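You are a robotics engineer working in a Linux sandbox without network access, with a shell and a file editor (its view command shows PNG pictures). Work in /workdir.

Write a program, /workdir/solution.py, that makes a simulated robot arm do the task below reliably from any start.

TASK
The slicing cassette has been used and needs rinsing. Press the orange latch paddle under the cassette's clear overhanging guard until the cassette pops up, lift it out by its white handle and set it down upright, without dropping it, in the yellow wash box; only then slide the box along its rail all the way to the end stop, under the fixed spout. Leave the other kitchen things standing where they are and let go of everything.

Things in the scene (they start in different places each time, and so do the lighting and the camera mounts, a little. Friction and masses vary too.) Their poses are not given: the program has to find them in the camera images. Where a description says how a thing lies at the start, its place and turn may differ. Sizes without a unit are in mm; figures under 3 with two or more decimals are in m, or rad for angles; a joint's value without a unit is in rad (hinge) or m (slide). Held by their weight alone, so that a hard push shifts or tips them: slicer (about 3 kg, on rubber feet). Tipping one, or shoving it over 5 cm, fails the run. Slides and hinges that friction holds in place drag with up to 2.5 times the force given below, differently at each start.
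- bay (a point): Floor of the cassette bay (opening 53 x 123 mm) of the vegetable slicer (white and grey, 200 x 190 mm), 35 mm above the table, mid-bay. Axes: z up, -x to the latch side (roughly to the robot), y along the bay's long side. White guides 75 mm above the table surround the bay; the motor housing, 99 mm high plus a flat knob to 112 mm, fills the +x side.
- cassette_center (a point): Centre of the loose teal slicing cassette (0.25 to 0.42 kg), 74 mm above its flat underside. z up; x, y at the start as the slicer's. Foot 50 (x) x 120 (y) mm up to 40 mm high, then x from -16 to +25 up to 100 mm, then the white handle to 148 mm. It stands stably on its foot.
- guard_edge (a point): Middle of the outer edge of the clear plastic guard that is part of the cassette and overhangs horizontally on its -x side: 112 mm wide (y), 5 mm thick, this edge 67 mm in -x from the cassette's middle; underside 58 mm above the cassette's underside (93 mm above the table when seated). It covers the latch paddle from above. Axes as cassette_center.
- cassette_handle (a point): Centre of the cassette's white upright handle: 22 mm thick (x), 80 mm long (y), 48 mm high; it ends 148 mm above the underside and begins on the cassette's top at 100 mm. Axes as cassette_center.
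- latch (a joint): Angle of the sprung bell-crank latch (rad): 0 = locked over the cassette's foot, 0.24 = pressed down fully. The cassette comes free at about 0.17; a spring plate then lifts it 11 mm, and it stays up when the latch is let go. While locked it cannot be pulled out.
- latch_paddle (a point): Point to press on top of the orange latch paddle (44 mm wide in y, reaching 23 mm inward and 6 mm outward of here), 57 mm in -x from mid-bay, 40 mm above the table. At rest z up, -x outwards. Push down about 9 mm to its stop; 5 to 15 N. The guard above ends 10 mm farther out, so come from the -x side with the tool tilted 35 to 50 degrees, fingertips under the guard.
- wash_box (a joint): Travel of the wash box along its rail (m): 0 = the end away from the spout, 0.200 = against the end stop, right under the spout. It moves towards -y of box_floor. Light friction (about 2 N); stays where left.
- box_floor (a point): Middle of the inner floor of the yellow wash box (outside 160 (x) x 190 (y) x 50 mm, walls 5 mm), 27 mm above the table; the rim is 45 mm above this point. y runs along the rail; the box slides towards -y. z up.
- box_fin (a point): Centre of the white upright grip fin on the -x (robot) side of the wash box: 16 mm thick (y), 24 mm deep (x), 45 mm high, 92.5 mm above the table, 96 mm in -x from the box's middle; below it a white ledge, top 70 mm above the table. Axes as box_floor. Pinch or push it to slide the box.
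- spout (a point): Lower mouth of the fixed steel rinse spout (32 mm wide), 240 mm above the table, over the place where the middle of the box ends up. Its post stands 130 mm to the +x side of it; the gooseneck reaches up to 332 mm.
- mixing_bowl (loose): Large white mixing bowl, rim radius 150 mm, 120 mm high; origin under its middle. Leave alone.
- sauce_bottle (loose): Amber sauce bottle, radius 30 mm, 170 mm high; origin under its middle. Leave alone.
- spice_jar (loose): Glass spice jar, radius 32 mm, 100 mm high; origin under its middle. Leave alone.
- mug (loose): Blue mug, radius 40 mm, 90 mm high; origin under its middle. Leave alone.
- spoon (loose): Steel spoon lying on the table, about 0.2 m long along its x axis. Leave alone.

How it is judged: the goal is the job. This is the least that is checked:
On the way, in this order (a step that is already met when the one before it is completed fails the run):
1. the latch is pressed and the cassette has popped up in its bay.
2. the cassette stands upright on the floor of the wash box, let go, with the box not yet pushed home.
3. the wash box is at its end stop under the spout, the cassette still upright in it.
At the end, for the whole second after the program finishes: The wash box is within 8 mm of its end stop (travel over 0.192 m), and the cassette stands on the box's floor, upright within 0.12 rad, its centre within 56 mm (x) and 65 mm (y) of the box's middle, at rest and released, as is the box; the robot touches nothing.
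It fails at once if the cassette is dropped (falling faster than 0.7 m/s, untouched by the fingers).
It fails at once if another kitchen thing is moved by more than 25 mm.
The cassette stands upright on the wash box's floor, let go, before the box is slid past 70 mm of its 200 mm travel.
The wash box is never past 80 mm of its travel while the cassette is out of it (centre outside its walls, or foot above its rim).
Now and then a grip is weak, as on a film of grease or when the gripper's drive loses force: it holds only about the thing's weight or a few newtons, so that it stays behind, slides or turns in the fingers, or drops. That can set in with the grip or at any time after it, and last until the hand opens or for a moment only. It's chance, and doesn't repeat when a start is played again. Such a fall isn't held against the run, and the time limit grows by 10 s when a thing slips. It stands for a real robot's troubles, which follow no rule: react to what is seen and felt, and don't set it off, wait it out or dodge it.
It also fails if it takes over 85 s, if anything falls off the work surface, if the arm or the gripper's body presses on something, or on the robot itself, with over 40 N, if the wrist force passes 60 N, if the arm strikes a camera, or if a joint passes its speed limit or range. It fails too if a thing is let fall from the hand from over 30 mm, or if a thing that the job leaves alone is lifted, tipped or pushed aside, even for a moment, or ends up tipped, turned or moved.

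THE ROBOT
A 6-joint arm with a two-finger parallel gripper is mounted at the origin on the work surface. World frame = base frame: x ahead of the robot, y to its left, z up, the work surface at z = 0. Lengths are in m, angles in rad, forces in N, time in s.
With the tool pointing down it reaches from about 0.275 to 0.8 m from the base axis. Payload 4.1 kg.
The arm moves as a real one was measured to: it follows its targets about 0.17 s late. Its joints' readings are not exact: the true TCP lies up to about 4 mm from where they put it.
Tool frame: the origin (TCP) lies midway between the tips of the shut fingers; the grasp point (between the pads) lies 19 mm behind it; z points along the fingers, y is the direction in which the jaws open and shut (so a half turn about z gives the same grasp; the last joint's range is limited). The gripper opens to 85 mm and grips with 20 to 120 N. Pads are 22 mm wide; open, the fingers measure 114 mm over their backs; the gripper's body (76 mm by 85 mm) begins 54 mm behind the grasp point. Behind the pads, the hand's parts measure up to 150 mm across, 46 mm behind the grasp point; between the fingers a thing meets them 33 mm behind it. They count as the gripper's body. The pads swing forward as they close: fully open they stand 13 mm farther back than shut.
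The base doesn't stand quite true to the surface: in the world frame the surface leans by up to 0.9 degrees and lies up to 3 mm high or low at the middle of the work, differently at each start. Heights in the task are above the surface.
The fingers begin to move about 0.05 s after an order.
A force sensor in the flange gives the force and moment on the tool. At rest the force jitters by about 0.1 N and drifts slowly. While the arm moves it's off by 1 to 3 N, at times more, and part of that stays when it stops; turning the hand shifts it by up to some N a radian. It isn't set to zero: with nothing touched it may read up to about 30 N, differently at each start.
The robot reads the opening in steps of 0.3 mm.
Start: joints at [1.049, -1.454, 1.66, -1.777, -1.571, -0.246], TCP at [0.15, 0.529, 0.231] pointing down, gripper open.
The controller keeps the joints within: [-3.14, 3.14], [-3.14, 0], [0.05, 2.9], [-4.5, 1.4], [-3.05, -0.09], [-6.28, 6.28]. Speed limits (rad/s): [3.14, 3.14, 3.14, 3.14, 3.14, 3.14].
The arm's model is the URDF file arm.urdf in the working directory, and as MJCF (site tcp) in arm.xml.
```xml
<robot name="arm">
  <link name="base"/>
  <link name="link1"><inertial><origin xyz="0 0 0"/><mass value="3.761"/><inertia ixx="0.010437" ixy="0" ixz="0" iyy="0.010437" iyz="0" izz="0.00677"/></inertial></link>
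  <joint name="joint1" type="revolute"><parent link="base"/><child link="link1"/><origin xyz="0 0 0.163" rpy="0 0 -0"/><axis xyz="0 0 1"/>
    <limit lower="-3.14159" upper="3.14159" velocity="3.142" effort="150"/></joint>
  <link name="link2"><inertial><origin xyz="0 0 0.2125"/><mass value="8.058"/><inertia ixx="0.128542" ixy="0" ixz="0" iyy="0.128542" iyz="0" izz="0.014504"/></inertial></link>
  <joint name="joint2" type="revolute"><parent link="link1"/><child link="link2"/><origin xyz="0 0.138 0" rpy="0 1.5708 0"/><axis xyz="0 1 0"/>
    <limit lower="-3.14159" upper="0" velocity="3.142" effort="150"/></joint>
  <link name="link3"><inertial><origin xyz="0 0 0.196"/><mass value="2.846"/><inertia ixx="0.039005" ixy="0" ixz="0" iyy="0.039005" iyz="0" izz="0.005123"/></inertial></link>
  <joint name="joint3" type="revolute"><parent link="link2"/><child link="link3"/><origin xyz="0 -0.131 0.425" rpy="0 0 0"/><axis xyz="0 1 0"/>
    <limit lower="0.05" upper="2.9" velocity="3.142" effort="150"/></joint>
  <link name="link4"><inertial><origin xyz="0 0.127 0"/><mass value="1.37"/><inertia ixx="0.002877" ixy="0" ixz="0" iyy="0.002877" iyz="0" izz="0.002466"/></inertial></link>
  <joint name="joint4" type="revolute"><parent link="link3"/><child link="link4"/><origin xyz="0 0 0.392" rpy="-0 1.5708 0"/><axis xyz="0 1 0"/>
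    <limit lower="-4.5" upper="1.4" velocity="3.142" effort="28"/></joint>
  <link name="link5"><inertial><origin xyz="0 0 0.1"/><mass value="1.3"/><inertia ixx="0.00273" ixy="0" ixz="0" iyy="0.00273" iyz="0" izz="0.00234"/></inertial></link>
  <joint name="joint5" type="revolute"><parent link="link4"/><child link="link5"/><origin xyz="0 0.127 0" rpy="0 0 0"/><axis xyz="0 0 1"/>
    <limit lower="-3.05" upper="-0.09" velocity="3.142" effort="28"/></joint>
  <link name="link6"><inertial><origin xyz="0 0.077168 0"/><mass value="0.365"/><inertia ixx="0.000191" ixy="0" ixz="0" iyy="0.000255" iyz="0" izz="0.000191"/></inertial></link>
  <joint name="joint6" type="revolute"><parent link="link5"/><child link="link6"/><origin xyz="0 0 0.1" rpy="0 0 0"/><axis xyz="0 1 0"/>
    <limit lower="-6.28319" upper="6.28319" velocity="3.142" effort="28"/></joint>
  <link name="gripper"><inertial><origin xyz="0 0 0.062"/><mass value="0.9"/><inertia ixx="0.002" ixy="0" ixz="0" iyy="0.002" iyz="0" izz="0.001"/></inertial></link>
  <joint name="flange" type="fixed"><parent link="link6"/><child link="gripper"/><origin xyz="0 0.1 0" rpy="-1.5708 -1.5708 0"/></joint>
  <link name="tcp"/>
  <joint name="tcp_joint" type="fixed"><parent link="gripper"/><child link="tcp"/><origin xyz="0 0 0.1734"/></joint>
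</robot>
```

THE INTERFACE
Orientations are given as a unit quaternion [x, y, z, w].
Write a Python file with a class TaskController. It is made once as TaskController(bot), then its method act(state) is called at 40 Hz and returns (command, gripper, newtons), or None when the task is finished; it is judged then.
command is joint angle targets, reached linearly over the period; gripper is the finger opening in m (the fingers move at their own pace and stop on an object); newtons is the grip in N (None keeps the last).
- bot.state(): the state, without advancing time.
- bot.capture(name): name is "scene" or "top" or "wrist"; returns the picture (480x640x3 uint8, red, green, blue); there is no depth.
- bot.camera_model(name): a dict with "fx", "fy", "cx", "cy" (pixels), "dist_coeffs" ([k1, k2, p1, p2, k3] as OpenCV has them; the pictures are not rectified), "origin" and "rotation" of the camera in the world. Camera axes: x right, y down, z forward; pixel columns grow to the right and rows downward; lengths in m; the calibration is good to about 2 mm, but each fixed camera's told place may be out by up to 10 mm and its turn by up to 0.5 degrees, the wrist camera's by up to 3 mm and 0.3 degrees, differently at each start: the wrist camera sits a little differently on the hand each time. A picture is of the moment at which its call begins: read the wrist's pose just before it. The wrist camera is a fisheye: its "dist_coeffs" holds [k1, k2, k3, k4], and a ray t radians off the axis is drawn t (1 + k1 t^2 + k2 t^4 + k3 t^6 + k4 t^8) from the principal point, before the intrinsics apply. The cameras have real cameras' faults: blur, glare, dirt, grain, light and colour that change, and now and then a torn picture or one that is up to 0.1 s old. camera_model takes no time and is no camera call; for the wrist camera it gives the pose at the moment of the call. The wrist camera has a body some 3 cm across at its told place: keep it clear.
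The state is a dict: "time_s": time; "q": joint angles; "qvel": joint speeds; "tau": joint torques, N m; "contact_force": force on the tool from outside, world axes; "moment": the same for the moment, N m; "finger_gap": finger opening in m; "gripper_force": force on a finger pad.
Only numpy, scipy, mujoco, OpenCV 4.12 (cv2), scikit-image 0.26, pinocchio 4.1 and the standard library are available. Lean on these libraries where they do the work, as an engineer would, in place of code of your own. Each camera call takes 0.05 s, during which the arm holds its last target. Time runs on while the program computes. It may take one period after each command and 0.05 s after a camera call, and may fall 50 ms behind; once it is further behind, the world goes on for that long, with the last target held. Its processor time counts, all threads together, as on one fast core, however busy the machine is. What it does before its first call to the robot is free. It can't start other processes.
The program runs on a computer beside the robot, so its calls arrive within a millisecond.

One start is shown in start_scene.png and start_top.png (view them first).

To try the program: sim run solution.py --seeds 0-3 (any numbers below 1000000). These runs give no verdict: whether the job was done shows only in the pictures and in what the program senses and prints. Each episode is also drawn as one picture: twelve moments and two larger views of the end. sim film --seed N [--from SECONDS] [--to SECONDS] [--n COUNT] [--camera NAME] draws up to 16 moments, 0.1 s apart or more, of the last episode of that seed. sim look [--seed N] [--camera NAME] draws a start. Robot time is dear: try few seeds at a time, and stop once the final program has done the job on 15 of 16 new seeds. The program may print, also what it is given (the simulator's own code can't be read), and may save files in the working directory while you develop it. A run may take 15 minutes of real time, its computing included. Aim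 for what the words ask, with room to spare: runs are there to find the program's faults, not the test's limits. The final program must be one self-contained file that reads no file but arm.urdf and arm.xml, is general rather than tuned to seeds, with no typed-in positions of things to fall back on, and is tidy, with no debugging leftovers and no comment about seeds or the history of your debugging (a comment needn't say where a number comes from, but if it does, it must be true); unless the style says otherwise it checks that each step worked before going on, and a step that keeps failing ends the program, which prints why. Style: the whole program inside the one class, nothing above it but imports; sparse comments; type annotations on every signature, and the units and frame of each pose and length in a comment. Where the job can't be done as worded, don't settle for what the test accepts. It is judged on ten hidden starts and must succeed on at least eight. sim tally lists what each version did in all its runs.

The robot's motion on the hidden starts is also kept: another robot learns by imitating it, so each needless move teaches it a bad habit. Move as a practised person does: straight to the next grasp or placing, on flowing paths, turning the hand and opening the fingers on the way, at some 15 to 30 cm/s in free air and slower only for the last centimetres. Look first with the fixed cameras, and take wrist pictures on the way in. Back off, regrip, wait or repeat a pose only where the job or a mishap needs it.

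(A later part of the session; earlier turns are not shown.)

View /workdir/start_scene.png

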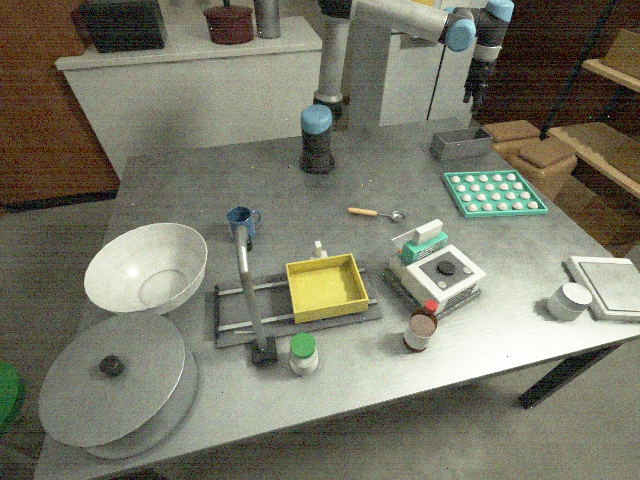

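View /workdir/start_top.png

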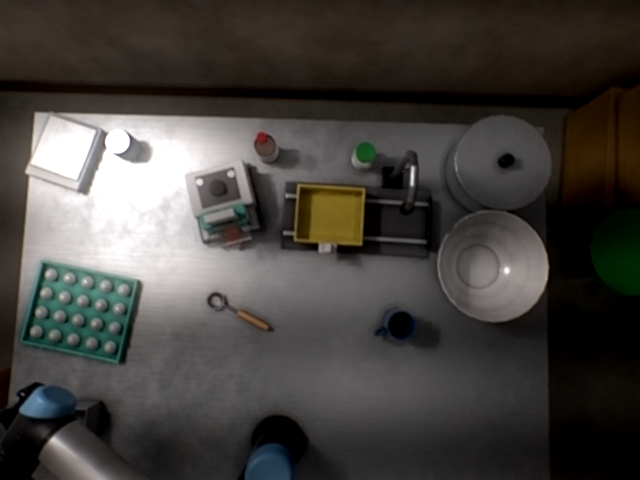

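```bash
cd /workdir; cat > dev/vis.py <<'E'
from types import SimpleNamespace
from itertools import product
from typing import Any, Callable, Generator, Optional, Sequence

import cv2
import mujoco
import numpy as np
from scipy.ndimage import gaussian_filter1d
from scipy.spatial.transform import Rotation


class V:
    WHITE, GREY, DARK, TEAL, ORANGE, YELLOW, UNKNOWN = range(7)
    PALETTE = np.array([[220, 220, 220], [110, 110, 110], [40, 40, 40], [80, 190, 170],
                        [230, 130, 70], [210, 195, 60], [130, 130, 130]], np.float32)
    # RGB to brightness and two colour-opponent channels.
    OPPONENT = np.array([[0.33, 0.33, 0.33], [0.71, -0.71, 0.0], [0.41, 0.41, -0.82]], np.float32)

    # Shapes as blocks (x0, x1, y0, y1, z0, z1, colour), mm, in each thing's own axes.
    # Origin on the table under mid-bay.
    SLICER = [(-42, 158, -95, 95, 4, 20, GREY), (28, 150, -85, 85, 20, 98, WHITE),
              (45, 135, -55, 55, 98, 99, GREY), (-38, 28, 61.5, 77, 20, 75, WHITE),
              (-38, 28, -77, -61.5, 20, 75, WHITE), (-38, -26.5, 28, 62, 20, 75, WHITE),
              (-38, -26.5, -62, -28, 20, 75, WHITE), (-63, -34, -22, 22, 35, 40, ORANGE),
              (-34, -28, -20, 20, 35, 82, ORANGE), (-34, -19, -20, 20, 76, 82, ORANGE)]
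    # Origin in the middle of the underside.
    CASSETTE = [(-25, 25, -60, 60, 0, 40, TEAL), (-16, 25, -60, 60, 40, 100, TEAL),
                (-11, 11, -40, 40, 100, 148, WHITE), (-16.5, -16, -45, 45, 72, 92, GREY),
                (-68, -65, -56, 56, 59, 62, WHITE)]
    # Origin on the table under the middle of the box.
    BOX = [(-80, 80, -95, 95, 22, 27, YELLOW), (-80, -75, -95, 95, 22, 72, YELLOW),
           (75, 80, -95, 95, 22, 72, YELLOW), (-80, 80, -95, -90, 22, 72, YELLOW),
           (-80, 80, 90, 95, 22, 72, YELLOW), (-108, -84, -8, 8, 70, 115, WHITE),
           (-108, -80, -25, 25, 60, 70, WHITE)]
    # Origin on the table under the middle of the box when that is at the end stop.
    RAIL = [(-70, 70, -107, -95, 6, 40, DARK), (-56, -44, -95, 300, 6, 20, WHITE),
            (44, 56, -95, 300, 6, 20, WHITE)]

    # ---- geometry ----

    @staticmethod
    def pose(xyz: Sequence[float] = (0, 0, 0), turn: Sequence[float] = (0, 0, 0)) -> np.ndarray:
        """Pose from a position (m) and a rotation vector (rad), both in the parent frame."""
        matrix = np.eye(4)
        matrix[:3, :3] = cv2.Rodrigues(np.array(turn, float))[0]
        matrix[:3, 3] = xyz
        return matrix

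    @staticmethod
    def transform(pose: np.ndarray, points: Any) -> np.ndarray:
        """Points (m) from the pose's own frame into its parent frame."""
        return np.asarray(points) @ pose[:3, :3].T + pose[:3, 3]

    @staticmethod
    def difference(goal: np.ndarray, start: np.ndarray) -> np.ndarray:
        """Step from one pose to another: shift (m) and rotation vector (rad), parent axes."""
        turn = Rotation.from_matrix(goal[:3, :3] @ start[:3, :3].T).as_rotvec()
        return np.r_[goal[:3, 3] - start[:3, 3], turn]

    def stepped(self, start: np.ndarray, step: np.ndarray) -> np.ndarray:
        """Pose reached by a step as `difference` gives it."""
        goal = self.pose(start[:3, 3] + step[:3], step[3:])
        goal[:3, :3] = goal[:3, :3] @ start[:3, :3]
        return goal

    @staticmethod
    def shape(blocks: Sequence[tuple], spacing: float = 0.008) -> SimpleNamespace:
        """Blocks in m, with points `spacing` m apart along their edges; the thing's own frame."""
        table = np.array(blocks, float)
        low, high = table[:, 0:6:2] / 1000, table[:, 1:6:2] / 1000
        points, tangents = [], []
        for (lo, hi), axis, corner in product(zip(low, high), range(3), product((0, 1), repeat=3)):
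            count = int((hi - lo)[axis] / spacing)
            if count and not corner[axis]:
                along = np.outer((np.arange(count) + 0.5) / count, np.eye(3)[axis] * (hi - lo))
                points.append(np.where(corner, hi, lo) + along)
                tangents.append(np.tile(np.eye(3)[axis], (count, 1)))
        return SimpleNamespace(low=low, high=high, colour=table[:, 6].astype(int),
                               points=np.vstack(points), tangents=np.vstack(tangents))

    # ---- vision ----

    def mkview(self, image, model):
        frame = self.pose(model["origin"], Rotation.from_quat(model["rotation"]).as_rotvec())
        matrix = np.array([[model["fx"], 0, model["cx"]], [0, model["fy"], model["cy"]], [0, 0, 1]])
        return SimpleNamespace(image=cv2.transform(image.astype(np.float32), self.OPPONENT), frame=frame, matrix=matrix,
                               distortion=np.array(model["dist_coeffs"], float), fisheye=len(model["dist_coeffs"])==4, hand=[], raw=image)

    def project(self, view: SimpleNamespace, points: np.ndarray) -> tuple[np.ndarray, np.ndarray]:
        """Pixels of world points (m), and their derivatives (pixels per m, world axes)."""
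        local = self.transform(np.linalg.inv(view.frame), points).reshape(-1, 1, 3)
        lens = cv2.fisheye if view.fisheye else cv2
        pixels, slope = lens.projectPoints(local, np.zeros(3), np.zeros(3), view.matrix, view.distortion)
        slope = slope[:, 11:14] if view.fisheye else slope[:, 3:6]
        pixels[local[..., 2] < 0.01] = -1
        return pixels.reshape(-1, 2), slope.reshape(-1, 2, 3) @ view.frame[:3, :3].T

    @staticmethod
    def rays(view: SimpleNamespace, pixels: np.ndarray) -> np.ndarray:
        """Unit directions, world axes, through pixels."""
        lens = cv2.fisheye if view.fisheye else cv2
        flat = lens.undistortPoints(np.array(pixels, float).reshape(-1, 1, 2), view.matrix, view.distortion)
        rays = np.c_[flat[:, 0], np.ones(len(flat))] @ view.frame[:3, :3].T
        return rays / np.linalg.norm(rays, axis=1, keepdims=True)

    def cast(self, view: SimpleNamespace, rays: np.ndarray,
             bodies: Sequence[tuple]) -> tuple[np.ndarray, np.ndarray]:
        """Distance (m) and colour of what each ray meets first among (shape, world pose) bodies."""
        depth, colour = np.full(len(rays), np.inf), np.full(len(rays), self.UNKNOWN)
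        for shape, pose in bodies:
            eye = (view.frame[:3, 3] - pose[:3, 3]) @ pose[:3, :3]
            inverse = (1 / (pose[:3, :3].T @ rays.T + 1e-12)).astype(np.float32)[:, None]
            a = (shape.low - eye).T.astype(np.float32, order="C")[..., None] * inverse
            b = (shape.high - eye).T.astype(np.float32, order="C")[..., None] * inverse
            enter, leave = np.minimum(a, b).max(axis=0), np.maximum(a, b).min(axis=0)
            enter[(enter > leave) | (enter < 0)] = np.inf
            nearest = enter.min(axis=0)
            colour = np.where(nearest < depth, shape.colour[enter.argmin(axis=0)], colour)
            depth = np.minimum(depth, nearest)
        return depth, colour

    def outline(self, view: SimpleNamespace, shape: SimpleNamespace, pose: np.ndarray,
                others: Sequence[tuple]) -> Optional[tuple]:
        """Visible colour edges: points (m, own frame), picture normals and the change across them."""
        bodies = [(shape, pose), *others, *view.hand]
        world = self.transform(pose, shape.points)
        sight = world - view.frame[:3, 3]
        distance = np.linalg.norm(sight, axis=1)
        pixels, slope = self.project(view, world)
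        seen = self.cast(view, sight / distance[:, None], bodies)[0] > distance - 0.001
        seen &= np.all((pixels > 5) & (pixels < (634, 474)), axis=1)
        if not seen.any():
            return None
        along = np.einsum("nij,nj->ni", slope[seen], shape.tangents[seen] @ pose[:3, :3].T)
        normals = along[:, ::-1] * (1, -1) / (np.linalg.norm(along, axis=1, keepdims=True) + 1e-9)
        behind, ahead = (self.cast(view, self.rays(view, pixels[seen] + side * normals), bodies)[1]
                         for side in (-1, 1))
        edge = behind != ahead
        if edge.sum() < 20:
            return None
        change = ((self.PALETTE[ahead] - self.PALETTE[behind]) @ self.OPPONENT.T)[edge]
        # Hue survives glare and shadow better than brightness does.
        change[np.abs(change[:, 1:]).sum(axis=1) > 10, 0] = 0
        return shape.points[seen][edge], normals[edge], change / np.linalg.norm(change, axis=1, keepdims=True)

    @staticmethod
    def edge_strength(view: SimpleNamespace, pixels: np.ndarray, normals: np.ndarray,
                      change: np.ndarray, offsets: np.ndarray) -> np.ndarray:
        """How strongly the expected change shows at each offset (pixels) along the normals."""
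        grid = (pixels[:, None] + offsets[:, None] * normals[:, None]).astype(np.float32)
        strips = cv2.remap(view.image, grid, None, cv2.INTER_LINEAR, borderMode=cv2.BORDER_REPLICATE)
        pitch = offsets[1] - offsets[0]
        profile = np.einsum("nkc,nc->nk", strips, change)
        return np.maximum(gaussian_filter1d(profile, 0.9 / pitch, order=1, mode="nearest") / pitch, 0)

    def fit(self, view: SimpleNamespace, shape: SimpleNamespace, guess: np.ndarray, spread: Sequence[float],
            others: Sequence[tuple] = ()) -> tuple[np.ndarray, float]:
        """World pose that lays the shape's edges on the picture's, and the share of edges that agree.

        `spread` is the doubt in the guess along (m) and about (rad) the shape's own axes.
        """
        scale = np.kron(np.eye(2), guess[:3, :3]) * spread
        trials = np.random.default_rng(0).normal(size=(600, 6)) * np.linspace(0, 1.5, 600)[:, None] ** 0.5
        state, share = np.zeros(6), 0.0
        for reach in (30, 12, 6, 4, 3, 2.5):
            pose = self.stepped(guess, scale @ state)
            if reach in (30, 6):
                outline = self.outline(view, shape, pose, others)
                if outline is None:
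                    return guess, 0.0
                points, normals, change = outline
                rows = np.arange(len(points))
            lever = points @ pose[:3, :3].T
            pixels, slope = self.project(view, lever + pose[:3, 3])
            across = np.einsum("ni,nij->nj", normals, slope)
            jacobian = np.c_[across, np.cross(lever, across)] @ scale
            offsets = np.linspace(-reach, reach, 41)
            strength = self.edge_strength(view, pixels, normals, change, offsets)
            if reach > 6:
                steps = trials * reach / 30
                votes = gaussian_filter1d(np.sqrt(strength), 1.5)
                cells = np.clip(steps @ jacobian.T * (20 / reach) + 20.5, 0, 40).astype(int)
                state += steps[votes[rows, cells].sum(axis=1).argmax()]
                continue
            peak = strength.argmax(axis=1)
            error, clear = offsets[peak], np.minimum(strength[rows, peak] / 6, 1)
            step = np.zeros(6)
            for width in (reach / 2, reach / 3, 0.8):
                weighted = jacobian.T * clear / (1 + ((error - jacobian @ step) / width) ** 2) ** 2 / 4
                step = np.linalg.solve(weighted @ jacobian + np.eye(6), weighted @ error - state)
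            state += step
            share = float(np.mean((np.abs(error - jacobian @ step) < 1.2) & (clear > 0.3)))
        return self.stepped(guess, scale @ state), share

    def tint(self, view: SimpleNamespace, colour: int) -> np.ndarray:
        """How much each pixel has the colour's hue, 0 to 1."""
        hue = self.OPPONENT[1:] @ self.PALETTE[colour]
        hue /= np.linalg.norm(hue)
        mix = np.array([[1, 0, 0], [0, hue[0], hue[1]], [0, -hue[1], hue[0]]])
        light, along, across = cv2.split(cv2.transform(cv2.blur(view.image, (3, 3)), mix))
        return np.clip((along - 2 * np.abs(across) - 3) / (0.1 * light + 8), 0, 1)

    def on_level(self, view: SimpleNamespace, pixel: Sequence[float], height: float) -> np.ndarray:
        """World point (m) at `height` m seen at the pixel."""
        eye, ray = view.frame[:3, 3], self.rays(view, pixel)[0]
        return eye + ray * (height - eye[2]) / ray[2]

    def search(self, view: SimpleNamespace, shape: SimpleNamespace, pixel: Sequence[int],
               anchor: Sequence[float], stances: Sequence[np.ndarray]) -> list[np.ndarray]:
        """The stances (world poses) slid to where they look most like the picture, best first.

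        `anchor` (m, own frame) is the point of the shape expected near the pixel.
        """
        half, slack, weights = 50, 16, np.float32([0.3, 1, 1])
        steps = np.arange(-half, half + 1, 2)
        rays = self.rays(view, np.stack(np.meshgrid(steps, steps), axis=-1) + pixel)
        steps = np.arange(-half - slack, half + slack + 1, 2)
        grid = (np.stack(np.meshgrid(steps, steps), axis=-1) + pixel).astype(np.float32)
        patch = cv2.remap(cv2.blur(view.image, (3, 3)), grid, None, cv2.INTER_LINEAR) * weights
        found = []
        for stance in stances:
            point = self.transform(stance, anchor)
            pose = self.pose(self.on_level(view, pixel, point[2]) - point) @ stance
            drawn = self.PALETTE[self.cast(view, rays, [(shape, pose)])[1]] @ self.OPPONENT.T * weights
            likeness = cv2.matchTemplate(patch, drawn.reshape(half + 1, half + 1, 3), cv2.TM_CCOEFF_NORMED)
            _, score, _, corner = cv2.minMaxLoc(likeness)
            place = self.on_level(view, np.add(pixel, 2 * np.array(corner) - slack), point[2])
            found.append((score, self.pose(place - point) @ stance))
        return [pose for _, pose in sorted(found, key=lambda item: -item[0])]

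    def locate(self, view, shape, colours, anchor):
        blur = 25 if len(colours) > 1 else 55
        evidence = np.prod([cv2.blur(self.tint(view, colour), (blur, blur)) for colour in colours], axis=0)
        pixel = cv2.minMaxLoc(cv2.blur(evidence, (15, 15)))[3]
        stances = [self.pose(turn=(0, 0, yaw)) for yaw in np.linspace(-1.05, 1.05, 15)]
        guess = self.search(view, shape, pixel, anchor, stances)[0]
        return self.fit(view, shape, guess, (0.005, 0.005, 0.0005, 0.002, 0.002, 0.07))
E
cat >> dev/u.py <<'E'
def draw(v,view,bodies,half=70,z=3,c=None):
    if c is None: c=v.project(view,v.transform(bodies[0][1],bodies[0][0].points.mean(0)))[0][0]
    c=np.clip(np.array(c).astype(int)-half,0,(640-2*half,480-2*half))
    im=cv2.resize(view.raw[c[1]:c[1]+2*half,c[0]:c[0]+2*half],None,fx=z,fy=z,interpolation=cv2.INTER_CUBIC)
    for i,(s,p) in enumerate(bodies):
        o=v.outline(view,s,p,bodies[:i]+bodies[i+1:])
        if o:
            for q in v.project(view,v.transform(p,o[0]))[0]: cv2.circle(im,tuple(((q-c+.5)*z).astype(int).tolist()),1,(255,0,255),-1)
    return im
def sheet(ims,n,name='/workdir/dev/a.png'):
    ims=ims+[ims[0]*0]*(-len(ims)%n)
    cv2.imwrite(name,np.vstack([np.hstack(ims[i:i+n]) for i in range(0,len(ims),n)])[...,::-1])
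def ps(p): return '%s %s'%((p[:3,3]*1e3).round(1),np.degrees(R.from_matrix(p[:3,:3]).as_rotvec()).round(1))
np.set_printoptions(suppress=True,linewidth=200)
E
cat > dev/t1.py <<'E'
from u import *;from vis import V;import time
v=V();cv2.setNumThreads(1)
full=v.shape(v.SLICER+[(*b[:4],b[4]+35,b[5]+35,b[6]) for b in v.CASSETTE]);box=v.shape(v.BOX)
ims=[]
for s in range(24):
    d=load(s);t=time.process_time();o=[]
    w=v.mkview(d['top'][0][0],d['top'][1]);w2=v.mkview(d['scene'][0][0],d['scene'][1])
    a,qa=v.locate(w,full,(v.TEAL,v.ORANGE),(-.025,0,.075));b,qb=v.locate(w,box,(v.YELLOW,),(0,0,.05))
    a2,qa2=v.fit(w2,full,a,(.012,.012,.0005,.002,.002,.03));b2,qb2=v.fit(w2,box,b,(.012,.012,.0005,.002,.002,.03))
    f=lambda a,b:(v.difference(a,b)*[1e3,1e3,1,1,1,57])[[0,1,5]].round(1)
    print(s,ps(a),'%.2f %.2f'%(qa,qa2),f(a2,a),'|',ps(b),'%.2f %.2f'%(qb,qb2),f(b2,b),'%.2f'%(time.process_time()-t))
    ims.append(draw(v,w,[(full,a),(box,b)],55,3))
sheet(ims,6)
log,pics=pickle.load(open('data/survey.pkl','rb'))
ims=[];rail=v.shape(v.RAIL)
for i,p in enumerate(pics):
    w=v.mkview(p[1],p[2]);t=time.process_time()
    a,qa=v.fit(w,full,v.pose((.642,.31,0)),(.01,.01,.005,.01,.01,.03));t=time.process_time()-t
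    b,qb=v.fit(w,box,v.pose((.6175,.016,0),(0,0,-.13)),(.01,.01,.005,.01,.01,.03))
    r,qr=v.fit(w,rail,b@v.pose((0,-.19,0)),(.0005,.015,.0005,.001,.001,.002),[(box,b)])
    print(p[0],ps(a),'%.2f'%qa,ps(b),'%.2f %.3f'%(qb,t),ps(np.linalg.inv(b)@r),'%.2f'%qr)
    if i>=14: ims.append(draw(v,w,[(box,b),(rail,r)],160,3,(400,160) if i==17 else (320,160)))
sheet(ims,2,'dev/b.png')
E
OMP_NUM_THREADS=1 python3 dev/t1.py
```

View /workdir/dev/a.png

View /workdir/dev/b.png

```text
0 [645.  325.4   0. ] [ 0.  -0.  -0.5] 0.72 0.49 [-23.3   5.2   0.5] | [615.8  18.6   0. ] [-0.   0.  -6.9] 0.96 0.81 [-20.    4.8   0. ] 0.10
1 [625.8 269.9  -0. ] [ 0.  -0.  21.4] 0.69 0.66 [ 13.9 -18.9   0.1] | [ 503.6 -105.9    0. ] [-0.  -0.   2.2] 1.00 0.69 [ 12.5 -10.8   0.3] 0.09
2 [670.2 221.   -0. ] [ 0.  -0.  26.9] 0.61 0.70 [-18.5   1.3   0.3] | [550. -85.   0.] [0.  0.  6.4] 0.97 0.92 [-8.6  6.9  0.3] 0.09
3 [573.4 291.2  -0. ] [-0.  -0.  23.6] 0.60 0.60 [ 0.9  2.1 -0. ] | [522.6 -56.7   0. ] [-0.   0.  -4.6] 0.98 0.88 [ 5.9  7.1 -0.6] 0.09
4 [654.7 252.2   0. ] [-0.  -0.   9.3] 0.66 0.57 [-8.   6.1  0.6] | [646.1 -30.7   0. ] [ 0.  0. -6.] 1.00 0.91 [-4.4  3.3  0.1] 0.09
5 [635.5 325.3  -0. ] [ 0.  -0.  21.9] 0.70 0.66 [-5.9 -1.9  1.1] | [632.  -36.1   0. ] [-0.   0.  -6.7] 0.99 0.75 [ 0.1 -1.3  0.5] 0.09
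6 [610.3 260.8  -0. ] [ 0.  -0.  20.7] 0.67 0.63 [0.7 4.2 0.3] | [572.8 -40.3   0. ] [ 0.   0.  -5.7] 0.92 0.82 [4.5 5.7 0.3] 0.09
7 [640.9 305.9   0. ] [ 0.  -0.   5.9] 0.67 0.61 [-9.5  9.6  0.8] | [592.9 -46.9   0. ] [ 0.   0.  -2.7] 0.98 0.71 [-7.  10.8 -0.1] 0.09
8 [590.7 307.6   0. ] [-0.  -0.  21.7] 0.71 0.68 [13.2 -6.6  0. ] | [544.1 -78.6   0. ] [-0.  -0.  -2.6] 0.97 0.99 [10.8  0.2 -1.2] 0.09
9 [620.  317.5  -0. ] [ 0.   0.  23.8] 0.63 0.69 [-16.1  -2.6   0.2] | [542.7  25.1  -0. ] [ 0.   0.  -5.8] 0.89 0.81 [-19.1   3.8   0.7] 0.09
10 [601.8 162.5   0. ] [ 0.  -0.  17.3] 0.70 0.63 [-0.9  6.1  0.3] | [ 604.2 -151.9    0. ] [-0.   0.   2.3] 1.00 0.96 [2.9 7.6 0.2] 0.09
11 [831.3  96.6  -0. ] [ 0.  -0.  36.3] 0.18 0.07 [-39.1  13.5   0.1] | [ 581.1 -119.7   -0. ] [-0.  -0.   0.3] 0.78 0.94 [ 0.5 -9.6 -0.1] 0.09
12 [549.7 420.8  -0. ] [-0.  -0.   4.8] 0.74 0.59 [  7.5 -16.7   0.6] | [623.1  38.9   0. ] [0.  0.  0.5] 0.95 0.93 [ 6.1 -7.  -0.3] 0.09
13 [565.8 336.6  -0. ] [ 0.  -0.   7.5] 0.53 0.65 [-12.6 -10.9  -0.3] | [575.  -17.9   0. ] [0.  0.  3.8] 0.92 0.99 [-9.8 -3.7  0.2] 0.09
14 [604.6 238.9  -0. ] [ 0.  -0.  23.6] 0.66 0.64 [-1.4 -4.5  0. ] | [ 588.6 -131.9    0. ] [ 0.   0.  -0.4] 0.96 1.00 [ 0.4 -4.1 -0.4] 0.09
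15 [653.  270.4   0. ] [-0.  -0.   1.6] 0.72 0.68 [-1.4 -7.4  0.4] | [672.7 -31.2   0. ] [0. 0. 5.] 0.90 0.82 [ 1.7 -4.3 -0.1] 0.09
16 [563.9 169.4   0. ] [-0.   0.  26.8] 0.65 0.75 [12.6  9.9 -0.2] | [ 508.3 -138.7    0. ] [-0. -0.  6.] 0.95 1.00 [11.6 13.5 -1.2] 0.09
17 [636.1 190.6  -0. ] [ 0.  -0.  25.7] 0.68 0.51 [12.3 -6.6  0.7] | [ 587.3 -138.5    0. ] [-0.   0.   0.1] 1.00 1.00 [15.7 -7.4  0. ] 0.09
18 [651. 137.   0.] [-0.  -0.  11.8] 0.68 0.67 [ 4.4 -1.2 -0.5] | [ 522.7 -195.1   -0. ] [ 0.  -0.   3.3] 0.91 0.87 [-0.7  4.3 -0.1] 0.09
19 [666.3 215.8  -0. ] [-0.  -0.  12.3] 0.75 0.72 [-18.6  -4.6  -0. ] | [ 578.1 -144.2    0. ] [-0.   0.   5.3] 0.93 0.99 [-15.7  -5.7   0.1] 0.09
20 [517.7 249.9   0. ] [-0. -0. 15.] 0.72 0.67 [ 8.1  2.1 -0.6] | [567.4 -91.6   0. ] [ 0.  0. -3.] 0.93 0.98 [ 5.5  5.6 -0.7] 0.09
21 [535.6 331.4  -0. ] [ 0.  -0.   1.6] 0.66 0.67 [-18.7  -8.1  -0.1] | [595.2  15.8   0. ] [-0.   0.   1.9] 0.96 0.80 [-13.6  -4.9   0.4] 0.09
22 [553.2 298.   -0. ] [ 0.  -0.  17.8] 0.63 0.68 [-3.5  2.9  0. ] | [693.6  27.    0. ] [-0.   0.  -6.7] 0.94 0.89 [-3.8  7.1 -0. ] 0.09
23 [628.  239.7   0. ] [-0.  -0.   1.9] 0.72 0.75 [-7.5 10.3  0.6] | [540.3 -39.8   0. ] [ 0.   0.  -2.2] 1.00 0.87 [-4.3 11.  -0.2] 0.09
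m [636.  309.3  -1.6] [-0.1  0.   0.6] 0.71 [605.4   8.    0.1] [-0.1 -0.  -7. ] 0.59 0.010 [  -0.  -189.5   -0. ] [-0. -0.  0.] 0.25
m [638.1 299.8   0.3] [ 0.3 -0.3 -0.6] 0.73 [601.2   0.7  -1.2] [ 0.2 -0.2 -8. ] 0.95 0.009 [   0.  -166.8   -0. ] [-0. -0.  0.] 0.31
m [635.5 311.1  -2.7] [ 0.1 -0.1 -0.2] 0.66 [603.1  12.5  -1.1] [ 0.   0.1 -7.2] 1.00 0.009 [   0.  -174.6   -0. ] [ 0. -0.  0.] 0.27
m [632.1 314.8  -0.9] [ 0.2 -0.  -0.3] 0.72 [604.1  12.4  -2.8] [ 0.   0.2 -7.1] 0.99 0.009 [   0.  -144.8   -0.1] [ 0. -0. -0.] 0.29
m [631.5 317.    0.2] [ 0.2 -0.1 -0.3] 0.59 [604.6  13.9  -2.6] [ 0.2  0.1 -6.7] 1.00 0.009 [   0.  -144.    -0.1] [ 0.  0. -0.] 0.35
m [630.1 318.8   1.4] [0.3 0.1 0.2] 0.74 [605.1  14.5  -2.5] [ 0.3  0.1 -6.8] 0.99 0.008 [   0.  -143.7   -0.1] [ 0.  0. -0.] 0.34
m [630.4 319.1   1.1] [0.3 0.1 0.2] 0.76 [605.2  14.5  -2.6] [ 0.4  0.1 -6.8] 0.99 0.008 [   0.  -143.8   -0.1] [ 0.  0. -0.] 0.35
s [629.9 319.1   1.3] [0.3 0.2 0.2] 0.73 [605.2  14.6  -2.6] [ 0.4  0.1 -6.8] 0.99 0.008 [   0.  -143.9   -0.1] [ 0.  0. -0.] 0.37
s [630.2 318.5   1.7] [0.2 0.2 0. ] 0.65 [604.8  15.   -1.4] [ 0.3  0.3 -6.7] 0.99 0.008 [   0.1 -164.1    0. ] [ 0.  0. -0.] 0.25
s [631.8 319.1   2.9] [ 0.4  0.2 -0.4] 0.68 [606.4  14.4  -1.9] [ 0.4  0.4 -6.8] 0.97 0.008 [   0.  -181.9    0. ] [ 0. -0. -0.] 0.24
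s [632.5 317.6   1.5] [ 0.1 -0.2  0.6] 0.64 [606.4  13.3  -2. ] [ 0.2  0.1 -6.9] 0.96 0.009 [   0.1 -183.8    0. ] [ 0.  0. -0.] 0.30
s [629.1 320.3   1.5] [0.4 0.5 0.3] 0.72 [604.8  15.   -2.4] [ 0.2  0.2 -6.9] 0.65 0.009 [  -0. -153.   -0.] [-0.  0.  0.] 0.26
s [628.1 320.3   5.3] [0.3 0.1 0.2] 0.69 [603.   15.8  -1. ] [ 0.3  0.1 -6.9] 0.98 0.008 [   0. -155.   -0.] [0. 0. 0.] 0.17
s [629.3 317.2   5.8] [0.2 0.3 0.2] 0.66 [635.   16.2  -0.9] [-0.   0.1 -7.4] 0.06 0.010 [  -0.  -184.3   -0. ] [-0.  0.  0.] 0.13
s [634.9 321.1   1.3] [ 0.  -0.3  0.2] 0.53 [606.9  17.1   1.3] [ 0.1 -0.  -6.9] 0.99 0.009 [   0. -190.   -0.] [-0. -0. -0.] 0.00
s [631.5 315.4   9.8] [-0.2 -0.2 -0. ] 0.30 [608.2  17.2   1.5] [ 0.   0.  -7.2] 0.98 0.010 [   0.  -169.5   -0. ] [ 0.  0. -0.] 0.11
s [653.9 304.3   0.9] [ 0.  -0.  -0.3] 0.12 [608.2  17.4   0.8] [ 0.  -0.1 -7.2] 0.66 0.011 [   0.  -159.1   -0. ] [0. 0. 0.] 0.25
s [632.1 311.4   6.7] [ 0.2 -0.2  0.2] 0.29 [607.3  17.5   1.6] [ 0.2 -0.  -7.1] 0.88 0.010 [  -0.  -158.2   -0. ] [ 0.  0. -0.] 0.18
s [630.6 322.9   3. ] [ 0.3  0.1 -0.1] 0.68 [604.7  17.6  -1.4] [ 0.4  0.  -6.9] 0.98 0.009 [   0.1 -154.     0. ] [-0.  0.  0.] 0.34
```

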